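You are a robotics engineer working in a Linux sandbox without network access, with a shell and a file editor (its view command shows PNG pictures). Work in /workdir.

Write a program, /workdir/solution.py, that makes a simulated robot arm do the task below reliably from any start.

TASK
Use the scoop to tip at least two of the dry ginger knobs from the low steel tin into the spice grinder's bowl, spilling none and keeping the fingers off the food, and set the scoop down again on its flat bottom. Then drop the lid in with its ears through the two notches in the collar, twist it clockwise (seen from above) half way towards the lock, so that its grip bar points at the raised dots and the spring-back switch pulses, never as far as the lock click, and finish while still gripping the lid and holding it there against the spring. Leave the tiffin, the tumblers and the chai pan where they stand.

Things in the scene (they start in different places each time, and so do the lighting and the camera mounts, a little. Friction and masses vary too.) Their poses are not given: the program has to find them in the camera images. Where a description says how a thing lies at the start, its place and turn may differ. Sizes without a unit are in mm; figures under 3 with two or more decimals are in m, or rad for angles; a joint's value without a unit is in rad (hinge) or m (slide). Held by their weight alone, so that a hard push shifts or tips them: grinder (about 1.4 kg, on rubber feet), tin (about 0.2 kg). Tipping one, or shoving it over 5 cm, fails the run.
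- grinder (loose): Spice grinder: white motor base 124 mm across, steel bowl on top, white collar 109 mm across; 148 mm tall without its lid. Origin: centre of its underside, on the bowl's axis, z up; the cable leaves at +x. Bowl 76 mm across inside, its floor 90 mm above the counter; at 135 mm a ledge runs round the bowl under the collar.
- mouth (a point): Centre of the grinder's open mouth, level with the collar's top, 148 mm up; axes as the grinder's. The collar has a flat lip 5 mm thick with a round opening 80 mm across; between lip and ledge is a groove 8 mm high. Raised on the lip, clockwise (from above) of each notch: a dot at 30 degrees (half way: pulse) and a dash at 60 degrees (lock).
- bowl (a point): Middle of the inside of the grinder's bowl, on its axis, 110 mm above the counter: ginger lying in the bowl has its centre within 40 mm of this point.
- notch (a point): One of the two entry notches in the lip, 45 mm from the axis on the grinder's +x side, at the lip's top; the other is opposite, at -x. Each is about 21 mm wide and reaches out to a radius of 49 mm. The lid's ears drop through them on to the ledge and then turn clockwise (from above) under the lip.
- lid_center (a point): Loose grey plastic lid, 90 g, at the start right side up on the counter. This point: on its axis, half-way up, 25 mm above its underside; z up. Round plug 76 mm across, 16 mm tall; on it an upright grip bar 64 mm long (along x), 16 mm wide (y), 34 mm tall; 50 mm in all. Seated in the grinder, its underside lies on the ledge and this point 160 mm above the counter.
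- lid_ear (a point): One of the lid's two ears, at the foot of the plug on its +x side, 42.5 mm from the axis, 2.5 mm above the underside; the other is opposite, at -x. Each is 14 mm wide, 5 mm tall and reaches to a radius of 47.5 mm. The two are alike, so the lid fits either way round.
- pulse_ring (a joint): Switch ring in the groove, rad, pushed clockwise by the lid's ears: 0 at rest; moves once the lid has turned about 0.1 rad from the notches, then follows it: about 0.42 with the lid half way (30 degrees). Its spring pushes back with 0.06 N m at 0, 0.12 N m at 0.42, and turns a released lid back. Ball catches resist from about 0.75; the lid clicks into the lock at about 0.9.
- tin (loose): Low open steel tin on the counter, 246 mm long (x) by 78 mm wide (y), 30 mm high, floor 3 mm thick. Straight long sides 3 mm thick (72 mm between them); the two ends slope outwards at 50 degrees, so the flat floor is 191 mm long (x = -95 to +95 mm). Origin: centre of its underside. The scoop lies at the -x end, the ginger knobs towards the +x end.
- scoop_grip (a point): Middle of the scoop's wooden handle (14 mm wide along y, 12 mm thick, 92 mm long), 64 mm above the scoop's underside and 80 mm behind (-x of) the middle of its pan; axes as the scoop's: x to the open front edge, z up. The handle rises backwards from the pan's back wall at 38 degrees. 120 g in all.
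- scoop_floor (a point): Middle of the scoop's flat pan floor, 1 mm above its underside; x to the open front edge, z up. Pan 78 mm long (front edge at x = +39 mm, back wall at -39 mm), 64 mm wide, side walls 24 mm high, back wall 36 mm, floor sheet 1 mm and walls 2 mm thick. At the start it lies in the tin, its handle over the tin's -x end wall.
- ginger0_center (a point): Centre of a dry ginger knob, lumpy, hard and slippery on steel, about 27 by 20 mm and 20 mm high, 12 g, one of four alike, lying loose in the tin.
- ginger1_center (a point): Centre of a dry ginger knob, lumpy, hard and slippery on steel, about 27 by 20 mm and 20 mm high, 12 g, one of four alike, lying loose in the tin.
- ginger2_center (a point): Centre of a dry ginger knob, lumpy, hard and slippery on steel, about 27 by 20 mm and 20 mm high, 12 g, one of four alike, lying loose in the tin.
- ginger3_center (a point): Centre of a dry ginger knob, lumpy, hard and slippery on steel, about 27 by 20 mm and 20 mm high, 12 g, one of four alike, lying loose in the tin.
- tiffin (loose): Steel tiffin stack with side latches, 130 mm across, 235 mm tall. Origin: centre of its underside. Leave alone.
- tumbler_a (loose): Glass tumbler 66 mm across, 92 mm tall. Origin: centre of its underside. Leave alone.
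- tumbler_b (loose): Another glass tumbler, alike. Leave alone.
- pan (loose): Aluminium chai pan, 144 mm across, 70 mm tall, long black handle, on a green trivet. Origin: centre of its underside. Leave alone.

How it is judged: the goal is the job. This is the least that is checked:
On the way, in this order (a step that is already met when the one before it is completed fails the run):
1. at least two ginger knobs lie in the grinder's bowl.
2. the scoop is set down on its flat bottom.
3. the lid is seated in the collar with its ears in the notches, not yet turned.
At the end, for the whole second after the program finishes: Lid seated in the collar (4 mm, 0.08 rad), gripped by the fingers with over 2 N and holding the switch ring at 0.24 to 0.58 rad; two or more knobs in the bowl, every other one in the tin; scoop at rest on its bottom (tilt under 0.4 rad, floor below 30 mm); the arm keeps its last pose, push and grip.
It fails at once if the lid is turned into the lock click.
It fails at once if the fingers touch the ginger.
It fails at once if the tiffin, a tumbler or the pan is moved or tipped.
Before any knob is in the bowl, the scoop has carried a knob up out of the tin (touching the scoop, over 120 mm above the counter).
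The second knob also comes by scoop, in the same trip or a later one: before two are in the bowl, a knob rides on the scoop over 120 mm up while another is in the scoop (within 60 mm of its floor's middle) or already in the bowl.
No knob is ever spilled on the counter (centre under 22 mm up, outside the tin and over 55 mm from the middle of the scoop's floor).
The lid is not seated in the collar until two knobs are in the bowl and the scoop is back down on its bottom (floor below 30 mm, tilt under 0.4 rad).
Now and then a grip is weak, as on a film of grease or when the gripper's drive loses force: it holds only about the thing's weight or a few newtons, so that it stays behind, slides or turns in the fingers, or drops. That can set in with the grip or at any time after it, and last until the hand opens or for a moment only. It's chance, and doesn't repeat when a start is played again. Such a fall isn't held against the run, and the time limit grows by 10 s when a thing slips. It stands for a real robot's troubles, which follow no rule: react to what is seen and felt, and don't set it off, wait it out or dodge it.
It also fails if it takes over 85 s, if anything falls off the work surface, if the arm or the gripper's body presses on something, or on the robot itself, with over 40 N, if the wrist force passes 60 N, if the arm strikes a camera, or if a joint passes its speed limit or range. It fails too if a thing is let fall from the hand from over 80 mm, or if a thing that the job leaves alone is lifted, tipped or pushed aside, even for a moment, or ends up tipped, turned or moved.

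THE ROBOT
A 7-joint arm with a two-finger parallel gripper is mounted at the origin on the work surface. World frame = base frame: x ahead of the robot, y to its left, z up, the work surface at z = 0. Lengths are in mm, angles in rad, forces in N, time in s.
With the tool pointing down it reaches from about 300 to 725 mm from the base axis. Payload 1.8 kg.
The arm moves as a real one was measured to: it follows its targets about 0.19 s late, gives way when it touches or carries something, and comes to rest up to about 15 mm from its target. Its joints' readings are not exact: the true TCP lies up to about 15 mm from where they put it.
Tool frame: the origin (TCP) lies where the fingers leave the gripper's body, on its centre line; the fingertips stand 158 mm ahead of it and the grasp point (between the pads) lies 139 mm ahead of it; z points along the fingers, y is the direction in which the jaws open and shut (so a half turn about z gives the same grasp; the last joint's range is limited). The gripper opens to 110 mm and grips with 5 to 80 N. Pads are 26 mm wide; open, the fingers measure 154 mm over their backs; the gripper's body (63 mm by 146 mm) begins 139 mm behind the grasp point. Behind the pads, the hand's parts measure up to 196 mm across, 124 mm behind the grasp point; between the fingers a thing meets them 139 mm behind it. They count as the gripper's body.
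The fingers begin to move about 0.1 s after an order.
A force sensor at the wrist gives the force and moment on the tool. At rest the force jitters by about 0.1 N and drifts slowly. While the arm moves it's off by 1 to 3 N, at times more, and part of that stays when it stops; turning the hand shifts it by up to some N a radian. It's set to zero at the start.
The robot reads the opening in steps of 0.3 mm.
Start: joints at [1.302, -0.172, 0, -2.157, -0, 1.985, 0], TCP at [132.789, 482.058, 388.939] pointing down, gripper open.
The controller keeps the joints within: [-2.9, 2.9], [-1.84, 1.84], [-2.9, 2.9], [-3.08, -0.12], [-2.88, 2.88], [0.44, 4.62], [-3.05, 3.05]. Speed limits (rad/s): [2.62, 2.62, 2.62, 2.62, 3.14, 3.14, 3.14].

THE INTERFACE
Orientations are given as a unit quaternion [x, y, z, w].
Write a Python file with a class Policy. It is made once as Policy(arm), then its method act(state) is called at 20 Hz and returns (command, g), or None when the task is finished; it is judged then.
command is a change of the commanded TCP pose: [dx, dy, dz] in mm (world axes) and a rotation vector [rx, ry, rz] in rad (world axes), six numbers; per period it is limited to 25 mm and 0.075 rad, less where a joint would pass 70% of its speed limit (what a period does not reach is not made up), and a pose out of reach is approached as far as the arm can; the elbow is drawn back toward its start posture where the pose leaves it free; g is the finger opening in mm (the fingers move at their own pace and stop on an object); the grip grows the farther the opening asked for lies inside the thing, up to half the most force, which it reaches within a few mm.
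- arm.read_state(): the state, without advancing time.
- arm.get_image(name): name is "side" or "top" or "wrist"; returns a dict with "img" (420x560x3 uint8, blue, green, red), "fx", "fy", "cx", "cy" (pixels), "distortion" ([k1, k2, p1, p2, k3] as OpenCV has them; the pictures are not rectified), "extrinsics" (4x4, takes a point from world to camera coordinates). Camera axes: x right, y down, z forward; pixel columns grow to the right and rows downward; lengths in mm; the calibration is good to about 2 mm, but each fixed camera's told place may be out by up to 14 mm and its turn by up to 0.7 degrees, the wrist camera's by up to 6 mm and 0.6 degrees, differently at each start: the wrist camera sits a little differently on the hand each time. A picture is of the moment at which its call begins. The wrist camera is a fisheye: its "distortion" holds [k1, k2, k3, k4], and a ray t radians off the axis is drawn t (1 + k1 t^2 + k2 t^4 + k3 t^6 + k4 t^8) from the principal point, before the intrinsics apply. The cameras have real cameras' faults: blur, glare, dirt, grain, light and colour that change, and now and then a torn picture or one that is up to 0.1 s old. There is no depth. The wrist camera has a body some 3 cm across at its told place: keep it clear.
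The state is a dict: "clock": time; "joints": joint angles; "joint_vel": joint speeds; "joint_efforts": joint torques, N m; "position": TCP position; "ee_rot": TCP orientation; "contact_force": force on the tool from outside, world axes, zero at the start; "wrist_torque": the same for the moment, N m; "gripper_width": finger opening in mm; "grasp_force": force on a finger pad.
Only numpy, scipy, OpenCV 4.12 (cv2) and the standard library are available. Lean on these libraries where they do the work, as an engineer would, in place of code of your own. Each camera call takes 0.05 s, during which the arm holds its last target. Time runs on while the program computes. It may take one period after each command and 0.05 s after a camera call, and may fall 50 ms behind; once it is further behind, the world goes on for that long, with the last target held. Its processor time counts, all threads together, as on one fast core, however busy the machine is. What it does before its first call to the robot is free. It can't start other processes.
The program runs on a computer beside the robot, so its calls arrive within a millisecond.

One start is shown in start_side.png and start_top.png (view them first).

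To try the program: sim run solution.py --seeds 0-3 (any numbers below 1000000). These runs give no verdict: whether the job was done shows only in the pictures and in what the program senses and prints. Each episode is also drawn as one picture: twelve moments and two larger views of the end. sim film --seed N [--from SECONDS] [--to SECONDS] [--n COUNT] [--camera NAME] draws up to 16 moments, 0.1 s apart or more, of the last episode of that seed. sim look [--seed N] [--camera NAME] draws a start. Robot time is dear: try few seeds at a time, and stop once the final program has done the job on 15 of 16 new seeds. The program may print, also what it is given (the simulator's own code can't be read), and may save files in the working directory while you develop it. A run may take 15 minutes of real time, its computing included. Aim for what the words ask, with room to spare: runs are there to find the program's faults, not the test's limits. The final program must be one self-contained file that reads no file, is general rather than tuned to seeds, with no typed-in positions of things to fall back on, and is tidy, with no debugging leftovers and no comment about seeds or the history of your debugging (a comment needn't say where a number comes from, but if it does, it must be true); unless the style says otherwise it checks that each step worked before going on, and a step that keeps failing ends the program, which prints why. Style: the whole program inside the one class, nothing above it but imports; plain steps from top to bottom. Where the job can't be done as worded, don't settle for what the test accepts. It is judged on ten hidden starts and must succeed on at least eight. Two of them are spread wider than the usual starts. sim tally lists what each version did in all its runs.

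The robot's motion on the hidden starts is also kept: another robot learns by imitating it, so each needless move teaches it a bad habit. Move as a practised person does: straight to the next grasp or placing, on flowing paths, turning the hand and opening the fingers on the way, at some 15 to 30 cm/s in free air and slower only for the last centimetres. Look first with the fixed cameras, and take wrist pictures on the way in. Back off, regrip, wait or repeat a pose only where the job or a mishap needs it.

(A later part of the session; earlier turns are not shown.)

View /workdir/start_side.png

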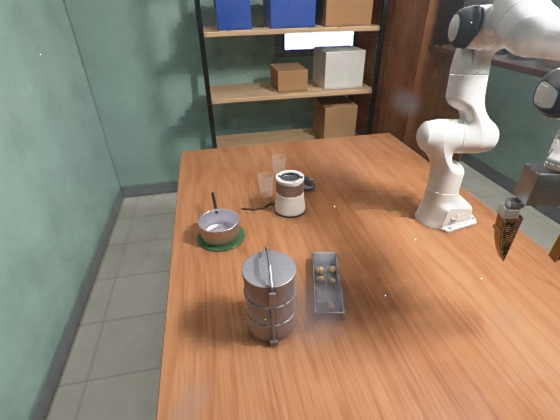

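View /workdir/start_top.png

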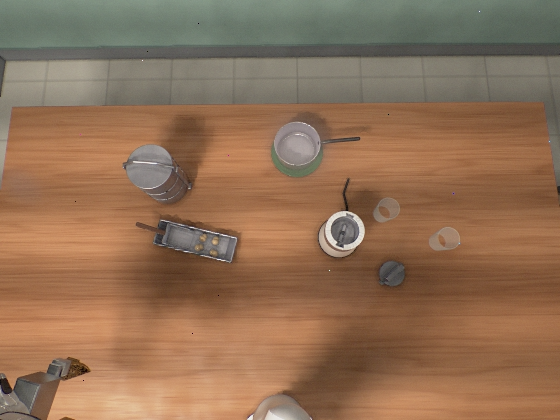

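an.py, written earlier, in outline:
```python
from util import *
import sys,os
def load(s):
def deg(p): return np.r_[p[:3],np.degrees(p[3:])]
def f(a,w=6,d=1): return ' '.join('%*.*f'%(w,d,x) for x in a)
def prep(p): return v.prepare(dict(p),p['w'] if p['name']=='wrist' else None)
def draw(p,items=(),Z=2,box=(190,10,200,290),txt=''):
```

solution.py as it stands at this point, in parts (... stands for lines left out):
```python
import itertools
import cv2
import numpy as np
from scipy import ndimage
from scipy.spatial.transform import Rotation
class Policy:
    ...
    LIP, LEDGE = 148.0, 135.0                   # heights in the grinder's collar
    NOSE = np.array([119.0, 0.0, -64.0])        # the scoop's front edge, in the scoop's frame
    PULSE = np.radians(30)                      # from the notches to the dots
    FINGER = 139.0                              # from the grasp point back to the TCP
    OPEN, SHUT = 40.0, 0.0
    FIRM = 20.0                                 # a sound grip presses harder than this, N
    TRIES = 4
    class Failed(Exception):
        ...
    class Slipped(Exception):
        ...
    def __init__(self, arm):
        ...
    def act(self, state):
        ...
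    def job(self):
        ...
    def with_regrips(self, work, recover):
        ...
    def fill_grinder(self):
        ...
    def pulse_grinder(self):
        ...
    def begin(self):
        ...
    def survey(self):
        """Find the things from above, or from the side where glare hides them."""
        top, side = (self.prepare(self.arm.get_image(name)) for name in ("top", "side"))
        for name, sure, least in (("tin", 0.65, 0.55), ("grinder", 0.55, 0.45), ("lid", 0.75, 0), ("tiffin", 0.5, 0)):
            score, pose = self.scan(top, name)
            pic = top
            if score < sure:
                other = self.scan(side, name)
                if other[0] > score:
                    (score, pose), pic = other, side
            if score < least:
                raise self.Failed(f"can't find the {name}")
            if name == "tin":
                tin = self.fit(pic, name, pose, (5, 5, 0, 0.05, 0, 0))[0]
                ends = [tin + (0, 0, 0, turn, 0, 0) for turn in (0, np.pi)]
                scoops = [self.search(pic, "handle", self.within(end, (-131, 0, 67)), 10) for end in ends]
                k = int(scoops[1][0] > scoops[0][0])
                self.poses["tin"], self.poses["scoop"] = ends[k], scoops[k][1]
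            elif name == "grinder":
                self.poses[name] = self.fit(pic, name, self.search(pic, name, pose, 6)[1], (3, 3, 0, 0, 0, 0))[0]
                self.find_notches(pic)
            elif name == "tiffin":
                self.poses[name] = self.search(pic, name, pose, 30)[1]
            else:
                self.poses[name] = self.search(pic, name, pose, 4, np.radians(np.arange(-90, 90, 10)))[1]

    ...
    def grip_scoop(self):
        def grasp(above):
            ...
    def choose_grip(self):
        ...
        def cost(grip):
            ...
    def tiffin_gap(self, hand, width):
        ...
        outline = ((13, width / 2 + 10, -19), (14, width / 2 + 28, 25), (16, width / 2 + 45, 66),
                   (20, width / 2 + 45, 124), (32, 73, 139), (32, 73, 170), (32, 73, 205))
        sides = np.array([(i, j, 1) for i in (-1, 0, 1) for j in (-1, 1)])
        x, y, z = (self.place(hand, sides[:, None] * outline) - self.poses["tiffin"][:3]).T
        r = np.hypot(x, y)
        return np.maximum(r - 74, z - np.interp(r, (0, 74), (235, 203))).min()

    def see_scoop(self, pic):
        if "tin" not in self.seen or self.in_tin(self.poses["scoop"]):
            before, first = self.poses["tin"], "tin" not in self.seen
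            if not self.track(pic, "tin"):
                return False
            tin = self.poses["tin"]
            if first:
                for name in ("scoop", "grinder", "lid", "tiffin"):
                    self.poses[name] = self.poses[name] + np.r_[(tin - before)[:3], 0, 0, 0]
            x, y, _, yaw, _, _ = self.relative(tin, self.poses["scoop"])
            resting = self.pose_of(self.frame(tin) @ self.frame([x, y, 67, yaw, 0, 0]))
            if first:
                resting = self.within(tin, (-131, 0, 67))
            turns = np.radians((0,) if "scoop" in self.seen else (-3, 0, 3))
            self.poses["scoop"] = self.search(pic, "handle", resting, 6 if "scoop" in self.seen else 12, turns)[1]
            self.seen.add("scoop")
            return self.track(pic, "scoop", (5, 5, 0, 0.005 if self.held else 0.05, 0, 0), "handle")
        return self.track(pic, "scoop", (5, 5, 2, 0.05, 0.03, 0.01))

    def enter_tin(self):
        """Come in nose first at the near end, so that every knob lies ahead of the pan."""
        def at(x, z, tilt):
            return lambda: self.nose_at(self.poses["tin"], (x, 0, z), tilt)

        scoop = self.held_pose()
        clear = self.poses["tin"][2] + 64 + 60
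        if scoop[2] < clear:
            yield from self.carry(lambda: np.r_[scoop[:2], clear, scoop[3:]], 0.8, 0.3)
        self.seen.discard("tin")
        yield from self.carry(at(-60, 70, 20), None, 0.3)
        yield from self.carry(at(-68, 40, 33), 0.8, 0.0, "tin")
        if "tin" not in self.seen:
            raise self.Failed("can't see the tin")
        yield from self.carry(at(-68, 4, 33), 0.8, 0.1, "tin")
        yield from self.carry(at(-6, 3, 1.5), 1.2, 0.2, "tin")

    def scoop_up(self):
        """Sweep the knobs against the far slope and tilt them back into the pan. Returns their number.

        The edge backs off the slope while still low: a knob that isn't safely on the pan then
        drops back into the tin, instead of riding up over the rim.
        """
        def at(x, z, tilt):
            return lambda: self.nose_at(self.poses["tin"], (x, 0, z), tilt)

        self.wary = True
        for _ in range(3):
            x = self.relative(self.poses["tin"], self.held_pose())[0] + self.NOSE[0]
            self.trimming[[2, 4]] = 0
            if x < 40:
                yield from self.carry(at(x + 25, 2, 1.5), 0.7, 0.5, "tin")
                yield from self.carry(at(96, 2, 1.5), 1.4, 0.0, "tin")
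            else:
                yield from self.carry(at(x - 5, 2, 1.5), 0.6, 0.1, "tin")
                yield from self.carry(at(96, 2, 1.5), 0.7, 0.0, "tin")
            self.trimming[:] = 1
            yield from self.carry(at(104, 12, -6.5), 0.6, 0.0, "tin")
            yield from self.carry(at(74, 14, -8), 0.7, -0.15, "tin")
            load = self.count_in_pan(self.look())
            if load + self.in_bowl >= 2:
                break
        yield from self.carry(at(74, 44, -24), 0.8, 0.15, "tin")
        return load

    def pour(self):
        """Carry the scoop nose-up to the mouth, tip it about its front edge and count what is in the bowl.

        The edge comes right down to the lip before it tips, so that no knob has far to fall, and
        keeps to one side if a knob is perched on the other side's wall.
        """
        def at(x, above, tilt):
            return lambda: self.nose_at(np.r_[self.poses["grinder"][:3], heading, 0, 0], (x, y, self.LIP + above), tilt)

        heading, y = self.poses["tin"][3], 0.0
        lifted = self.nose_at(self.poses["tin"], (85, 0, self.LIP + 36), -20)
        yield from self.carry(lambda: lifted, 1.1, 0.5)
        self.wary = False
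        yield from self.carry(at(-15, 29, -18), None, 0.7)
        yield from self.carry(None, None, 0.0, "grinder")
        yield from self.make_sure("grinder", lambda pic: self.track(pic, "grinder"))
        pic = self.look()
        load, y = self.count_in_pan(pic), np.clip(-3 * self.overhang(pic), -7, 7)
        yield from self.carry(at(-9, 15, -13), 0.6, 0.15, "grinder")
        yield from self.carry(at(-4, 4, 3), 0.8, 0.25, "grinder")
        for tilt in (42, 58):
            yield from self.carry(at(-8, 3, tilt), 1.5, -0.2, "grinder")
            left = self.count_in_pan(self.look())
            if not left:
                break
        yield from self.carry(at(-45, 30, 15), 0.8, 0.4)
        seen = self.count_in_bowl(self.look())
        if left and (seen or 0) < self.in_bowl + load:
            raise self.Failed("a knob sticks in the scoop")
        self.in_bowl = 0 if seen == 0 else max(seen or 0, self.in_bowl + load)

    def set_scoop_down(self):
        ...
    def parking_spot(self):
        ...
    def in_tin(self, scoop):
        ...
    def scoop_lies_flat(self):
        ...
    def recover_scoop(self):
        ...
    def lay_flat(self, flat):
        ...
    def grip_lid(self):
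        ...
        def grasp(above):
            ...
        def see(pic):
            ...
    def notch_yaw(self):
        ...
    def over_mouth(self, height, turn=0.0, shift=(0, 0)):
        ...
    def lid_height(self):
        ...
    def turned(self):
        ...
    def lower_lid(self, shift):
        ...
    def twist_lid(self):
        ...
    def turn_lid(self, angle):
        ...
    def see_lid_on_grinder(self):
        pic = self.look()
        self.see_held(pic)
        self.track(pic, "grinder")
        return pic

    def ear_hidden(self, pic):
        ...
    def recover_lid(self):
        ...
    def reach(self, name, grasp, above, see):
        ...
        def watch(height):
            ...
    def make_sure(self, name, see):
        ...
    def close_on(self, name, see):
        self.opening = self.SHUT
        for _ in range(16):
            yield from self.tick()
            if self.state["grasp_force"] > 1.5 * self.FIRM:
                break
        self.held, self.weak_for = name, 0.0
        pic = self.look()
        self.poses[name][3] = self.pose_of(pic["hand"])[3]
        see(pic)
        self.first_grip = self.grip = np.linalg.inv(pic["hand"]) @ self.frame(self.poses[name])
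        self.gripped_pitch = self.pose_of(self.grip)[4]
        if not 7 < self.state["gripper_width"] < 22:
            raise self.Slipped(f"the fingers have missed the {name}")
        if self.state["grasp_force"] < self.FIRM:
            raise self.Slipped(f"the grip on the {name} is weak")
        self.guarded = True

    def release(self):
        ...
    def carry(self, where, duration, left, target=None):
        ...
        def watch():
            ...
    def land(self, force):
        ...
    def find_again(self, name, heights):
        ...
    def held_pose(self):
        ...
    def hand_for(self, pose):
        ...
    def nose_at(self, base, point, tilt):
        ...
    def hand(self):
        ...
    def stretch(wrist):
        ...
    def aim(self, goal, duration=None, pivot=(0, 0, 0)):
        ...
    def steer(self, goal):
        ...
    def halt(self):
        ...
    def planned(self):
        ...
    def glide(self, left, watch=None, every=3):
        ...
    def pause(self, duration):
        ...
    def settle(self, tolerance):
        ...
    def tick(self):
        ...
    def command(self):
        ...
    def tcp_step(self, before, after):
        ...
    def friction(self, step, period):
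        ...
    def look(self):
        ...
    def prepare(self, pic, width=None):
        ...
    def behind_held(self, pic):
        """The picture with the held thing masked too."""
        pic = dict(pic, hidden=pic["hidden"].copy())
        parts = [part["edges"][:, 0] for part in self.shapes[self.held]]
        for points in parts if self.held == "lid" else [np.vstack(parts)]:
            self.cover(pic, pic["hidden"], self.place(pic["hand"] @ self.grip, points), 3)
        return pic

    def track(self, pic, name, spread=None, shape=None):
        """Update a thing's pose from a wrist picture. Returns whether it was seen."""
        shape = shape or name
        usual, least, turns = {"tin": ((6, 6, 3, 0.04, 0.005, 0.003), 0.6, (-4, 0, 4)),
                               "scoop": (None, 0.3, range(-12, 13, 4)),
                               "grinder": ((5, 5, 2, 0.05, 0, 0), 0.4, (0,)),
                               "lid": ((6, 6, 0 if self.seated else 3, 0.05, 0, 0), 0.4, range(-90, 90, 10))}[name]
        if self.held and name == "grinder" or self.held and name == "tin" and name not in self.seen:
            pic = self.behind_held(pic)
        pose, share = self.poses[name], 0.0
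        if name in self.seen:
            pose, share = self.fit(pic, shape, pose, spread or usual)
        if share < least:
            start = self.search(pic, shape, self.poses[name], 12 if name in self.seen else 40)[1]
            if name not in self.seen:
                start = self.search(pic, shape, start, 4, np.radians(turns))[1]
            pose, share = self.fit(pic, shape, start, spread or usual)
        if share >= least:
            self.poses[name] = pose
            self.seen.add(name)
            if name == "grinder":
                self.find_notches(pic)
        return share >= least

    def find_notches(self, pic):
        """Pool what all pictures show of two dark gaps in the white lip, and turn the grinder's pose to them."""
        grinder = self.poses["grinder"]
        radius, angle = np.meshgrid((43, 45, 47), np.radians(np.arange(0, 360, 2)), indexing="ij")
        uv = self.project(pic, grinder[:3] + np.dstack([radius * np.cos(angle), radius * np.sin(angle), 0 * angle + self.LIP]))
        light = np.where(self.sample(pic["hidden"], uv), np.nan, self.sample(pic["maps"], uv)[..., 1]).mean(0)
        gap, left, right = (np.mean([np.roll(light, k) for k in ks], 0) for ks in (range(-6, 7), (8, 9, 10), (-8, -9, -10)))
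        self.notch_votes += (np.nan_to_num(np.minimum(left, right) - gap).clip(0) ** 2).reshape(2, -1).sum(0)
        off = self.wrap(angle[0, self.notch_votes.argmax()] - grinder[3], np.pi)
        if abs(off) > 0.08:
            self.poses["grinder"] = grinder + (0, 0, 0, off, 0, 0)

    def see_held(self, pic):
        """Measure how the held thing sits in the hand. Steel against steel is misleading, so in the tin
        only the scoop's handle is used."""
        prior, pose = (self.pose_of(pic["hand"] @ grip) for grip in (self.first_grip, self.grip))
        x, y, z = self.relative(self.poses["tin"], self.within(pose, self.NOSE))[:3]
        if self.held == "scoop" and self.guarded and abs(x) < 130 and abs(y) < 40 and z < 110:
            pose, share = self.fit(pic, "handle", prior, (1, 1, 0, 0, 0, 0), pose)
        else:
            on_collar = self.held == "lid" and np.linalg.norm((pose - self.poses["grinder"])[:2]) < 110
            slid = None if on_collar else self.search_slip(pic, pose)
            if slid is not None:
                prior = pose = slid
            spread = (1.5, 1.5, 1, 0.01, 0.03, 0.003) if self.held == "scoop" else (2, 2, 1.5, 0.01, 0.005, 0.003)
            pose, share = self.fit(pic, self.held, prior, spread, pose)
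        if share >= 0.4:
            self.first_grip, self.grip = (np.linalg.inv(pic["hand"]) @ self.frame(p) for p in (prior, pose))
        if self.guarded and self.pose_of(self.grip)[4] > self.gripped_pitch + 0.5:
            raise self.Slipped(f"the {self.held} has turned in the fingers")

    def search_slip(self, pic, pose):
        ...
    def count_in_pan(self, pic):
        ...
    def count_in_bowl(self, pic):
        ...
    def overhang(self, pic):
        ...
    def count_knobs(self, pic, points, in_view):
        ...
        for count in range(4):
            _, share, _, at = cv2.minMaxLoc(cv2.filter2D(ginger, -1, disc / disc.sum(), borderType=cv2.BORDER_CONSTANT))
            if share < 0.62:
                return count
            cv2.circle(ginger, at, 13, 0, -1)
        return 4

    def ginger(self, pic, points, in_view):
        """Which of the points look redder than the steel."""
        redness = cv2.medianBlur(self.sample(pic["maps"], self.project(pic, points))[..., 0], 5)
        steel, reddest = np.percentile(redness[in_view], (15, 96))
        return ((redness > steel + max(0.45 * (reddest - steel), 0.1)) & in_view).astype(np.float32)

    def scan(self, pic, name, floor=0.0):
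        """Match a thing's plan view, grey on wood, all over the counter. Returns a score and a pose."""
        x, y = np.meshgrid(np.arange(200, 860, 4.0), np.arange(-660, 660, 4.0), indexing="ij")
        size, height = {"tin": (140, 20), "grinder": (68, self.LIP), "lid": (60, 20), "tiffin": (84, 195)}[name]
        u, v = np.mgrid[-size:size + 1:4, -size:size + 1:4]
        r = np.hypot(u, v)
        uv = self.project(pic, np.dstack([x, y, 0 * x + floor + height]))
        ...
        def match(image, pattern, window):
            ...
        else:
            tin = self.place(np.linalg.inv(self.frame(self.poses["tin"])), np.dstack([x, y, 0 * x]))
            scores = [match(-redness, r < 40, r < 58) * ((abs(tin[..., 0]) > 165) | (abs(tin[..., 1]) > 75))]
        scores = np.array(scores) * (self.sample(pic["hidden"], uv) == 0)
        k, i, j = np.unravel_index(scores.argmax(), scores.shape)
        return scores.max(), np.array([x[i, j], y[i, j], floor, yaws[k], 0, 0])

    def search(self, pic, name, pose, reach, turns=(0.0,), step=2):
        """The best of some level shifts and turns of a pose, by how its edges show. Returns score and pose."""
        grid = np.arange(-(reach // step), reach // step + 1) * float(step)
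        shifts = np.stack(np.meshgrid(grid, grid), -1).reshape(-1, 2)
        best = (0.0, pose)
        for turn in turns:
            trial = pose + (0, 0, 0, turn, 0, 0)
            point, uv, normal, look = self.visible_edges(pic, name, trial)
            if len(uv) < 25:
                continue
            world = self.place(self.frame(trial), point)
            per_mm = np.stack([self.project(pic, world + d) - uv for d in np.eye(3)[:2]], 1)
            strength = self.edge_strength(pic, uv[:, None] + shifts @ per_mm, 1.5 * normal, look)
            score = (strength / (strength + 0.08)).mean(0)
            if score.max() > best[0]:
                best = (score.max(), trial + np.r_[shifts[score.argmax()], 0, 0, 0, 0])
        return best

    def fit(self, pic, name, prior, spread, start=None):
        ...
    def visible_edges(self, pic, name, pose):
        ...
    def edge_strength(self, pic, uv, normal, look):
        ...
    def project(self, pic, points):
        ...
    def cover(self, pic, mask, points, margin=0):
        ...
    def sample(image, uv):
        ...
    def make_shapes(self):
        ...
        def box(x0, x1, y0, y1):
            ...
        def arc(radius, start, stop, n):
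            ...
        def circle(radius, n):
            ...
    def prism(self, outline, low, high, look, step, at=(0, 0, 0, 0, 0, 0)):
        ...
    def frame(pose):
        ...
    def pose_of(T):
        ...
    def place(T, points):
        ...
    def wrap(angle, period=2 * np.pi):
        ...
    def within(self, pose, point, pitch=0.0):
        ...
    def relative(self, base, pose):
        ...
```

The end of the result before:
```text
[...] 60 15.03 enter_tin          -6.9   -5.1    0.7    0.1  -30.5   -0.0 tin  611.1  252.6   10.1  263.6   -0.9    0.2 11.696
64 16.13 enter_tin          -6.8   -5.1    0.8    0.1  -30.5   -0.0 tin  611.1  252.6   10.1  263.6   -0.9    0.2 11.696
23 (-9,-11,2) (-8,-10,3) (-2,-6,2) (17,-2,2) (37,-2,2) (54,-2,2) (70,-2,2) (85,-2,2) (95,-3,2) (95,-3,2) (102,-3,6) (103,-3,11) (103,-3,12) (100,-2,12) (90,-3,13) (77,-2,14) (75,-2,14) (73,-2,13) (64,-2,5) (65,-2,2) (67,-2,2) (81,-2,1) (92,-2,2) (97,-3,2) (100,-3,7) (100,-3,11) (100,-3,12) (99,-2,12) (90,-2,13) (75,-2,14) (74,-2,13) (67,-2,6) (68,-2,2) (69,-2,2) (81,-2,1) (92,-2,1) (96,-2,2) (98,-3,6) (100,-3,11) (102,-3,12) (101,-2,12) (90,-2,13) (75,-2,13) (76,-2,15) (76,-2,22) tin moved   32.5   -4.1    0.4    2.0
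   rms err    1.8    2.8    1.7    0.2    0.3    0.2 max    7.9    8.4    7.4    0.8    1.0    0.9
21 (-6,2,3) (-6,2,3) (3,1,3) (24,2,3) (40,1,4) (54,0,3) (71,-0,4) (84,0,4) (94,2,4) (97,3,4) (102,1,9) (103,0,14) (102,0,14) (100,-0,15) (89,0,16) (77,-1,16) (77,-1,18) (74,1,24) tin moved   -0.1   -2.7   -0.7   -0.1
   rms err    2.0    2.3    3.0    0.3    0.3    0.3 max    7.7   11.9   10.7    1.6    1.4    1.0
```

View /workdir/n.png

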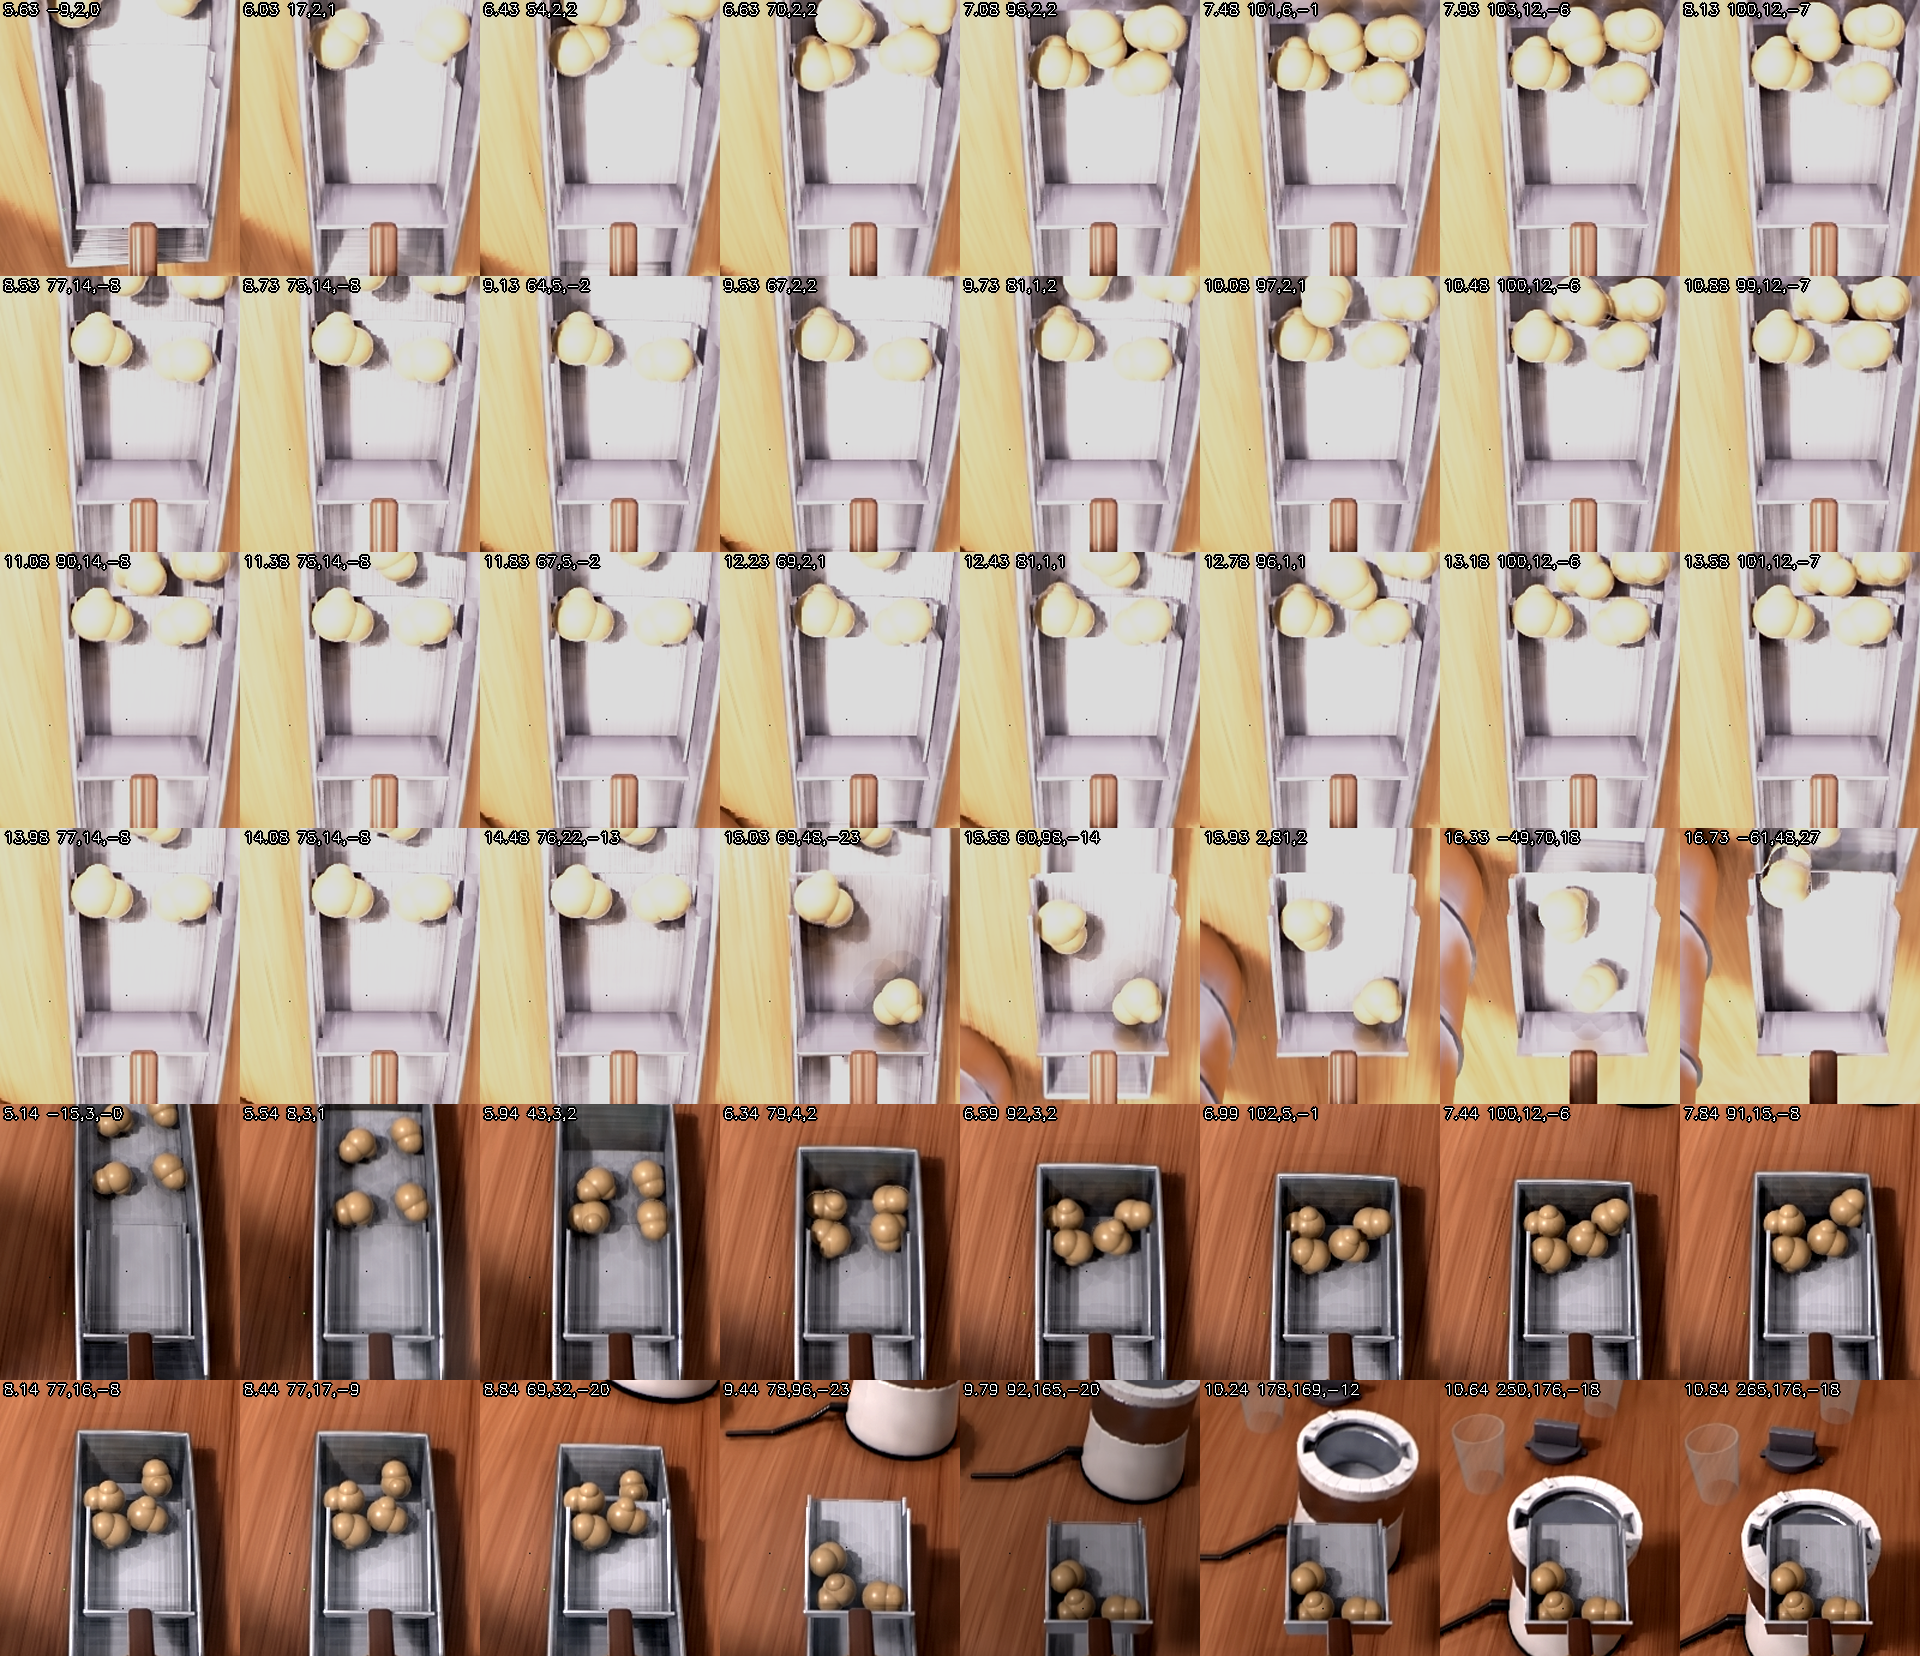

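```bash
cd /workdir && cat > t24.py <<'E'
from an import *
L,P,F=load(sys.argv[1]);O=[]
for t in map(float,sys.argv[2:]):
    i=min(range(3,len(P)),key=lambda i:abs(P[i]['clock']-t));p=prep(P[i]);q=P[i+1]
    s=v.pose_of(p['hand']@q['grip']) if q['grip'] is not None and q['held'] else q['poses']['scoop']
    O.append(draw(P[i],[('scoop',s),('tin',q['poses']['tin'])],Z=2,box=(170,0,230,320)))
    r,sh=v.fit(p,'scoop',s,(3,3,2,.03,.03,.02));print(t,f(deg(v.pose_of(np.linalg.inv(p['hand'])@v.frame(r)))),sh)
grid(O,4)
E
python3 t24.py 23 4.4 5.3 7.08 15.93; python3 an.py fits 23 3 6
```

View /workdir/m.png

```text
4.4   18.0    1.9  -48.9    1.8  -29.9   -0.8 0.41624365482233505
5.3   -7.1   -6.0    0.7    2.9  -30.0   -1.7 0.5284552845528455
7.08   -6.2   -5.4    2.6    1.7  -31.8   -1.0 0.3790322580645161
15.93   -7.1   -5.3    1.6    1.6  -31.1   -1.0 0.45454545454545453
3  3.13 grip_scoop/reach       tin        586.5   255.8    -1.7   258.8    -0.0    -0.0  0.58  |  -1.1   0.9  -1.7  -0.9  -0.0
4  3.33 grip_scoop/reach       tin        583.5   255.8     9.5   259.0     0.1     0.0  0.79  |  -0.1  -5.1   9.5  -0.6   0.1
4  3.33 grip_scoop/reach       handle     595.5   384.5    76.7  -101.8     0.1     0.0  0.66  |  -1.0   0.2   0.0  -0.8  -0.0
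5  3.53 grip_scoop/reach       tin        583.7   254.4    11.8   259.3     0.1     0.0  0.93  |   0.2  -1.4   2.3   0.3   0.0
5  3.53 grip_scoop/reach       handle     595.1   383.2    79.0  -101.7     0.1     0.0  0.76  |  -0.3   0.7   0.0   0.0  -0.0
6  3.73 grip_scoop/reach       tin        583.5   254.5    11.9   259.4     0.1     0.0  0.96  |  -0.1   0.1   0.2   0.1  -0.0
6  3.73 grip_scoop/reach       handle     595.1   383.0    79.2  -102.5     0.1     0.0  0.64  |  -0.0  -0.2  -0.0  -0.7  -0.0
7  3.93 grip_scoop/reach       tin        583.5   254.9    12.2   259.4     0.1     0.1  0.93  |  -0.1   0.4   0.3   0.1  -0.0
7  3.93 grip_scoop/reach       handle     594.8   383.4    79.4  -101.9     0.1     0.0  0.63  |  -0.3   0.4  -0.0   0.6  -0.0
8  4.13 grip_scoop/reach       tin        583.1   255.2    11.5   259.5     0.0     0.1  0.96  |  -0.4   0.3  -0.7   0.1  -0.0
8  4.13 grip_scoop/reach       handle     594.9   383.5    78.6  -100.6     0.0     0.1  0.69  |   0.1   0.1   0.0   1.3  -0.0
9  4.33 grip_scoop/reach       tin        583.3   255.8    10.6   259.7     0.0     0.1  0.93  |   0.2   0.6  -0.9   0.2  -0.0
9  4.33 grip_scoop/reach       handle     594.8   383.6    77.6  -100.5     0.0     0.1  0.65  |  -0.2   0.1   0.0   0.1  -0.0
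10  5.33 grip_scoop/close_on    tin        584.1   256.0    10.3   261.2     0.0     0.1  0.29  |   0.9   0.2  -0.3   1.5   0.0
10  5.33 grip_scoop/close_on    tin        579.4   257.1     9.4   262.1    -0.0     0.1  0.95  |   2.1  -0.7  -1.2   2.4  -0.0
10  5.33 grip_scoop/close_on    handle     591.0   383.7    76.4  -100.8    -0.0     0.1  0.62  |   0.3   0.1  -0.0   0.0   0.0
11  5.43 scoop_up               handle     591.3   383.8    76.4  -100.8     0.1    -0.0  0.64  |   0.3   0.0  -0.0   0.0   0.0
11  5.43 scoop_up               tin        578.6   256.8     9.8   261.6    -0.0     0.1  0.92  |  -0.8  -0.3   0.4  -0.5  -0.0
12  5.63 scoop_up               handle     591.4   383.8    76.7  -100.7     0.3    -0.0  0.70  |   0.2   0.4   0.0   0.0   0.0
12  5.63 scoop_up               tin        578.7   257.0     9.4   261.6    -0.1     0.1  0.88  |   0.2   0.3  -0.4   0.0  -0.0
13  5.83 scoop_up               handle     592.4   376.5    76.6   -99.5     0.7     0.1  0.81  |   0.2   0.4   0.0   0.0   0.0
13  5.83 scoop_up               tin        579.1   256.7     9.4   261.9    -0.1     0.2  0.98  |   0.4  -0.3   0.0   0.2  -0.1
```

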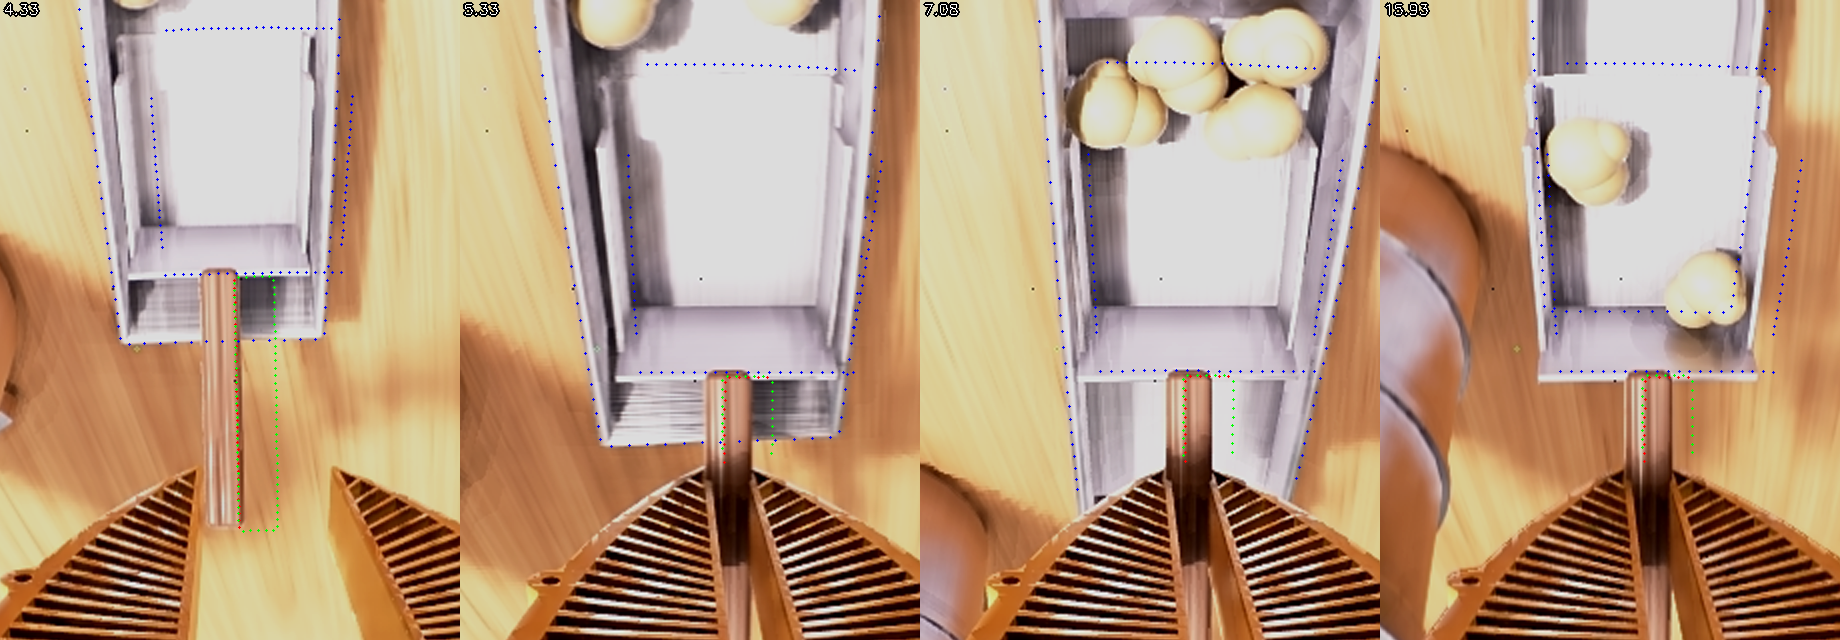

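```bash
cd /workdir && cat > t25.py <<'E'
from an import *
for s in (0,8,9,10,11,12,13,14,15,16,17,18,19,20,21,22,23):
    L,P,F=load(s)
    j=[i for i,p in enumerate(P) if 'close' in p['phase']][0]
    R=np.array([v.relative(P[i]['poses']['tin'],P[i]['poses']['scoop']) for i in range(j-3,j+1)])
    a=v.relative(P[j+1]['poses']['tin'],P[j+1]['poses']['scoop'])
    G=[v.pose_of(p['grip']) for p in P if p['phase'].startswith('set_scoop')]
    print(s,'before x,y,yaw',f(deg(R.mean(0))[[0,1,3]]),' after',f(deg(a)[[0,1,3]]),'grip',f(deg(v.pose_of(P[j+1]['grip']))[[0,1,2,3,4]]),' free',f(deg(G[-2])[[0,1,2,3,4]]) if G else '')
E
python3 t25.py
```

```text
0 before x,y,yaw -127.6    2.6    0.1  after -131.2    3.7   -0.0 grip   -0.4    0.1    1.1    0.0   14.9  free   -0.2    0.1    0.8   -0.1   17.5
8 before x,y,yaw -132.2   -0.1    0.4  after -132.8    3.4    0.2 grip    0.8    2.1    0.8    0.0   14.8  free   -1.6    3.3    1.4   -1.2   16.8
9 before x,y,yaw -132.5    0.6    0.1  after -133.2    0.9   -0.5 grip   16.2   -1.1  -10.9    0.0    4.4  free   14.7   -1.2  -11.9   -0.3    7.4
10 before x,y,yaw -130.9    0.9    1.0  after -131.2   -0.4    2.6 grip   -0.3    4.5    1.8    0.0   15.0  free   -0.3    4.8    1.4    0.3   17.1
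11 before x,y,yaw -125.0   -0.6    0.7  after -126.1   -0.5    0.3 grip   -1.1   -1.5    0.3   -0.0   15.0  free   -3.8   -1.1    0.3   -0.5   16.1
12 before x,y,yaw -123.7    0.5    1.4  after -123.5    3.2    1.0 grip   -9.2    1.4    2.8   -0.0  -30.5  free  -12.7    1.9    1.1   -0.6  -27.9
13 before x,y,yaw -124.5   -0.3    2.4  after -124.9   -0.4    1.6 grip    0.8   -1.9    2.4   -0.0  -15.6  free   -0.5   -2.5    1.5   -0.4  -11.2
14 before x,y,yaw -129.3    1.5    0.1  after -130.7    3.8    1.1 grip   -2.1    0.8    1.1   -0.0   15.0  free   -4.7    0.3    0.9   -0.2   15.3
15 before x,y,yaw -129.4   -0.9    2.1  after -130.5   -0.2    3.5 grip    0.7    6.2    1.6    0.0    9.9  free   -7.4    6.8  -13.1   -0.4   14.3
16 before x,y,yaw -132.5   -0.7    1.8  after -131.4    2.6    1.2 grip   -9.0    1.7    6.4   -0.0   -9.9  free  -12.1    1.9    5.7   -0.3   -8.5
17 before x,y,yaw -126.8   -3.7    2.0  after -128.9   -0.9    1.4 grip   -1.6    0.7    3.0   -0.0   15.1  free   -1.0    1.6    2.4   -0.6   18.2
18 before x,y,yaw -130.9   -3.9    1.3  after -130.6   -3.5    1.1 grip    2.0   -0.4    1.9    0.0   14.7  free   -0.8   -0.1    1.9   -0.4   15.5
19 before x,y,yaw -131.2    0.5    1.6  after -131.2    2.1    2.9 grip    0.6    4.1    2.8    0.0    9.7  free   -2.1    4.2    3.0   -0.6    9.3
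20 before x,y,yaw -130.7   -0.7    0.4  after -128.9    3.0    0.0 grip    2.5    2.0   -0.6    0.0   15.0  free   -0.6    1.1   -1.0    0.1   16.3
21 before x,y,yaw -125.3   -1.7    1.3  after -125.3   -0.1    1.0 grip    1.5   -0.2    0.3    0.0    4.7  free   -2.4    0.4    0.2   -0.3   10.9
22 before x,y,yaw -135.9    0.4   -0.5  after -133.9    3.9   -1.3 grip    0.7    1.2   -0.2   -0.0   15.2  free   -2.3    0.3    0.3   -0.2   26.4
23 before x,y,yaw -128.3  -11.9   -0.9  after -126.9   -5.8   -2.8 grip   -7.0   -4.8    0.6    0.1  -30.5  free
```

```bash
cd /workdir && cat > e12.py <<'E'
exec(open('ed.py').read())
between('    def see_scoop','    def enter_tin','''    def see_scoop(self, pic):
        """In the tin, steel against steel misleads: there only the handle is measured, and the walls do the rest."""
        before, first = self.poses["tin"], "tin" not in self.seen
        if not first and not self.in_tin(self.poses["scoop"]):
            return self.track(pic, "scoop", (5, 5, 2, 0.05, 0.03, 0.01))
        if not self.track(pic, "tin"):
            return False
        tin, gripped = self.poses["tin"], self.opening == self.SHUT
        if first:
            for name in ("scoop", "grinder", "lid", "tiffin"):
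                self.poses[name] = self.poses[name] + np.r_[(tin - before)[:3], 0, 0, 0]
        x, _, _, yaw, _, _ = self.relative(tin, self.poses["scoop"])
        resting = self.frame(tin) @ self.frame([-131 if first else x, 0, 67, yaw if gripped else 0, 0, 0])
        start = self.search(pic, "handle", self.pose_of(resting), (12 if first else 6, 4))[1]
        pose, share = self.fit(pic, "handle", start, (5, 3, 0, 0 if gripped else 0.01, 0, 0))
        astray = self.relative(tin, self.within(pose, (80, 0, 0)))[1]
        self.poses["scoop"] = self.within(pose, (0, np.clip(astray, -4, 4) - astray, 0))
        self.seen.add("scoop")
        return share >= 0.3

''')
rep('''        self.seen.discard("tin")
''','')
rep('''        if "tin" not in self.seen:
            raise self.Failed("can't see the tin")
''','')
between('''        def at(x, z, tilt):
            return lambda: self.nose_at(self.poses["tin"], (x, 0, z), tilt)

        self.wary = True''','        for _ in range(3):','''        def nose(x, z, tilt):
            # A tin that keeps drifting sideways is being pushed by the scoop, and isn't chased.
            drift = self.relative(self.poses["tin"], start)[1]
            return self.nose_at(self.poses["tin"], (x, drift - np.clip(drift, -4, 4), z), tilt)

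        def at(*where):
            return lambda: nose(*where)

        start, self.wary = self.poses["tin"], True
''')
between('        self.held, self.weak_for = name, 0.0','        self.first_grip = self','''        pic = self.look()
        self.poses[name][3] = self.pose_of(pic["hand"])[3]
        see(pic)
        self.held, self.weak_for = name, 0.0
''')
between('    def track(self','        pose, share = self.poses[name], 0.0','''    def track(self, pic, name, spread=None):
        """Update a thing's pose from a wrist picture. Returns whether it was seen."""
        usual, least, turns = {"tin": ((6, 6, 3, 0.04, 0.005, 0.003), 0.6, (-4, 0, 4)),
                               "scoop": (None, 0.3, (0,)),
                               "grinder": ((5, 5, 2, 0.05, 0, 0), 0.4, (0,)),
                               "lid": ((6, 6, 0 if self.seated else 3, 0.05, 0, 0), 0.4, range(-90, 90, 10))}[name]
        if self.held:
            pic = self.behind_held(pic)
''')
i=s.index('        pose, share = self.poses[name], 0.0');j=s.index('    def find_notches')
s=s[:i]+s[i:j].replace('pic, shape,','pic, name,')+s[j:]
between('    def see_held','        if share >= 0.4:','''    def see_held(self, pic):
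        """Measure how the held thing sits in the hand, where the background allows it."""
        prior, pose = (self.pose_of(pic["hand"] @ grip) for grip in (self.first_grip, self.grip))
        x, y, z = self.relative(self.poses["tin"], self.within(pose, self.NOSE))[:3]
        if self.held == "scoop" and self.guarded and abs(x) < 130 and abs(y) < 40 and z < 110:
            return
        on_collar = self.held == "lid" and np.linalg.norm((pose - self.poses["grinder"])[:2]) < 110
        slid = None if on_collar else self.search_slip(pic, pose)
        if slid is not None:
            prior = pose = slid
        spread = (1.5, 1.5, 1, 0.01, 0.03, 0.003) if self.held == "scoop" else (2, 2, 1.5, 0.01, 0.005, 0.003)
        pose, share = self.fit(pic, self.held, prior, spread, pose)
''')
between('    def search(self','        best = (0.0, pose)','''    def search(self, pic, name, pose, reach, turns=(0.0,), step=2):
        """The best of some level shifts and turns of a pose, by how its edges show. Returns score and pose.

        The reach is one distance, or two: along the thing and across it.
        """
        grids = (np.arange(-(r // step), r // step + 1) * step for r in np.broadcast_to(reach, 2))
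        shifts = np.stack(np.meshgrid(*grids), -1).reshape(-1, 2) @ self.frame(pose)[:2, :2].T
''')
rep('''    def ginger(self, pic, points, in_view):
        """Which of the points look redder than the steel."""
        redness = cv2.medianBlur(self.sample(pic["maps"], self.project(pic, points))[..., 0], 5)
        steel, reddest = np.percentile(redness[in_view], (15, 96))
        return ((redness > steel + max(0.45 * (reddest - steel), 0.1)) & in_view).astype(np.float32)
''','''    def ginger(self, pic, points, in_view):
        """Which of the points look redder than the steel; by less where glare washes the colour out."""
        redness, light = (cv2.medianBlur(m, 5) for m in cv2.split(self.sample(pic["maps"], self.project(pic, points))))
        steel, reddest = np.percentile(redness[in_view], (15, 96))
        least = np.interp(light, (3.15, 3.28), (0.1, 0.03))
        margin = np.maximum(0.45 * (reddest - steel), 0.1) * least / 0.1
        return ((redness > steel + margin) & in_view).astype(np.float32)
''')
save()
E
python3 e12.py; cat > t26.py <<'E'
from an import *
for s in (0,8,9,10,11,12,13,14,15,16,17,18,19,20,21,22,23):
    L,P,F=load(s);o=''
    for i,p in enumerate(P[:-1]):
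        if p['held']=='scoop' and p['grip'] is not None and 'close' not in p['phase']:
            v.grip=p['grip'];n=v.count_in_pan(prep(p));ph=p['phase'][:2]
            if ph!=P[i-1]['phase'][:2]: o+=' '+ph+':'
            o+=str(n)
    print(s,o)
E
python3 t26.py; python3 -c "
from an import *
L,P,F=load(23);p=P[28];print(p['img'][50,235],p['img'][60,300],p['img'][110,290],prep(p)['maps'][[50,60,110],[235,300,290]])"
```

```text
0  sc:0000000222334433333 po:00223333333333322000000 se:000000
8  sc:00000122 sc:22222 sc:22222223333333333 po:3333333333333333100000 se:0000
9  sc:0000002223333333333 po:43444344444444434200000 se:00000
10  sc:0000122222333333334 po:4444444444444443000000 se:00000
11  sc:0000002244344444444 po:444444444444444443000000 se:000000
12  sc:0000111334444333333 po:34333333333333333200000 se:00000
13  sc:0000111233443333333 po:33333333333333333100000 se:000000
14  sc:0000002222434422222 po:22222222222222222000000 se:000000
15  sc:000 sc:0000001234444444444 po:444444444444444432000000 se:00000000 re:0
16  sc:0000122222222333333 po:3333333333333333100000 se:00000
17  sc:0001222222222222111111223434433433 po:444444444444444444332000000 se:000000
18  sc:0000012244444444444 po:43333333333333333332000000 se:00000
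19  sc:0000012244444444444 po:44444434444444444432000000 se:00000
20  sc:0000012333444444444 po:44444444333333333220000000 se:00000
21  sc:0000112334444444444 po:443444444444444444440000000 se:0000000
22  sc:00000122233333333333 po:33333333333333333332100000 se:00000
23  sc:000000001121111111111000111111111100000111111111 en:11111001
[153 178 188] [64 64 75] [192 191 192] [[0.091 3.16 ]
 [0.063 2.769]
 [0.001 3.202]]
```

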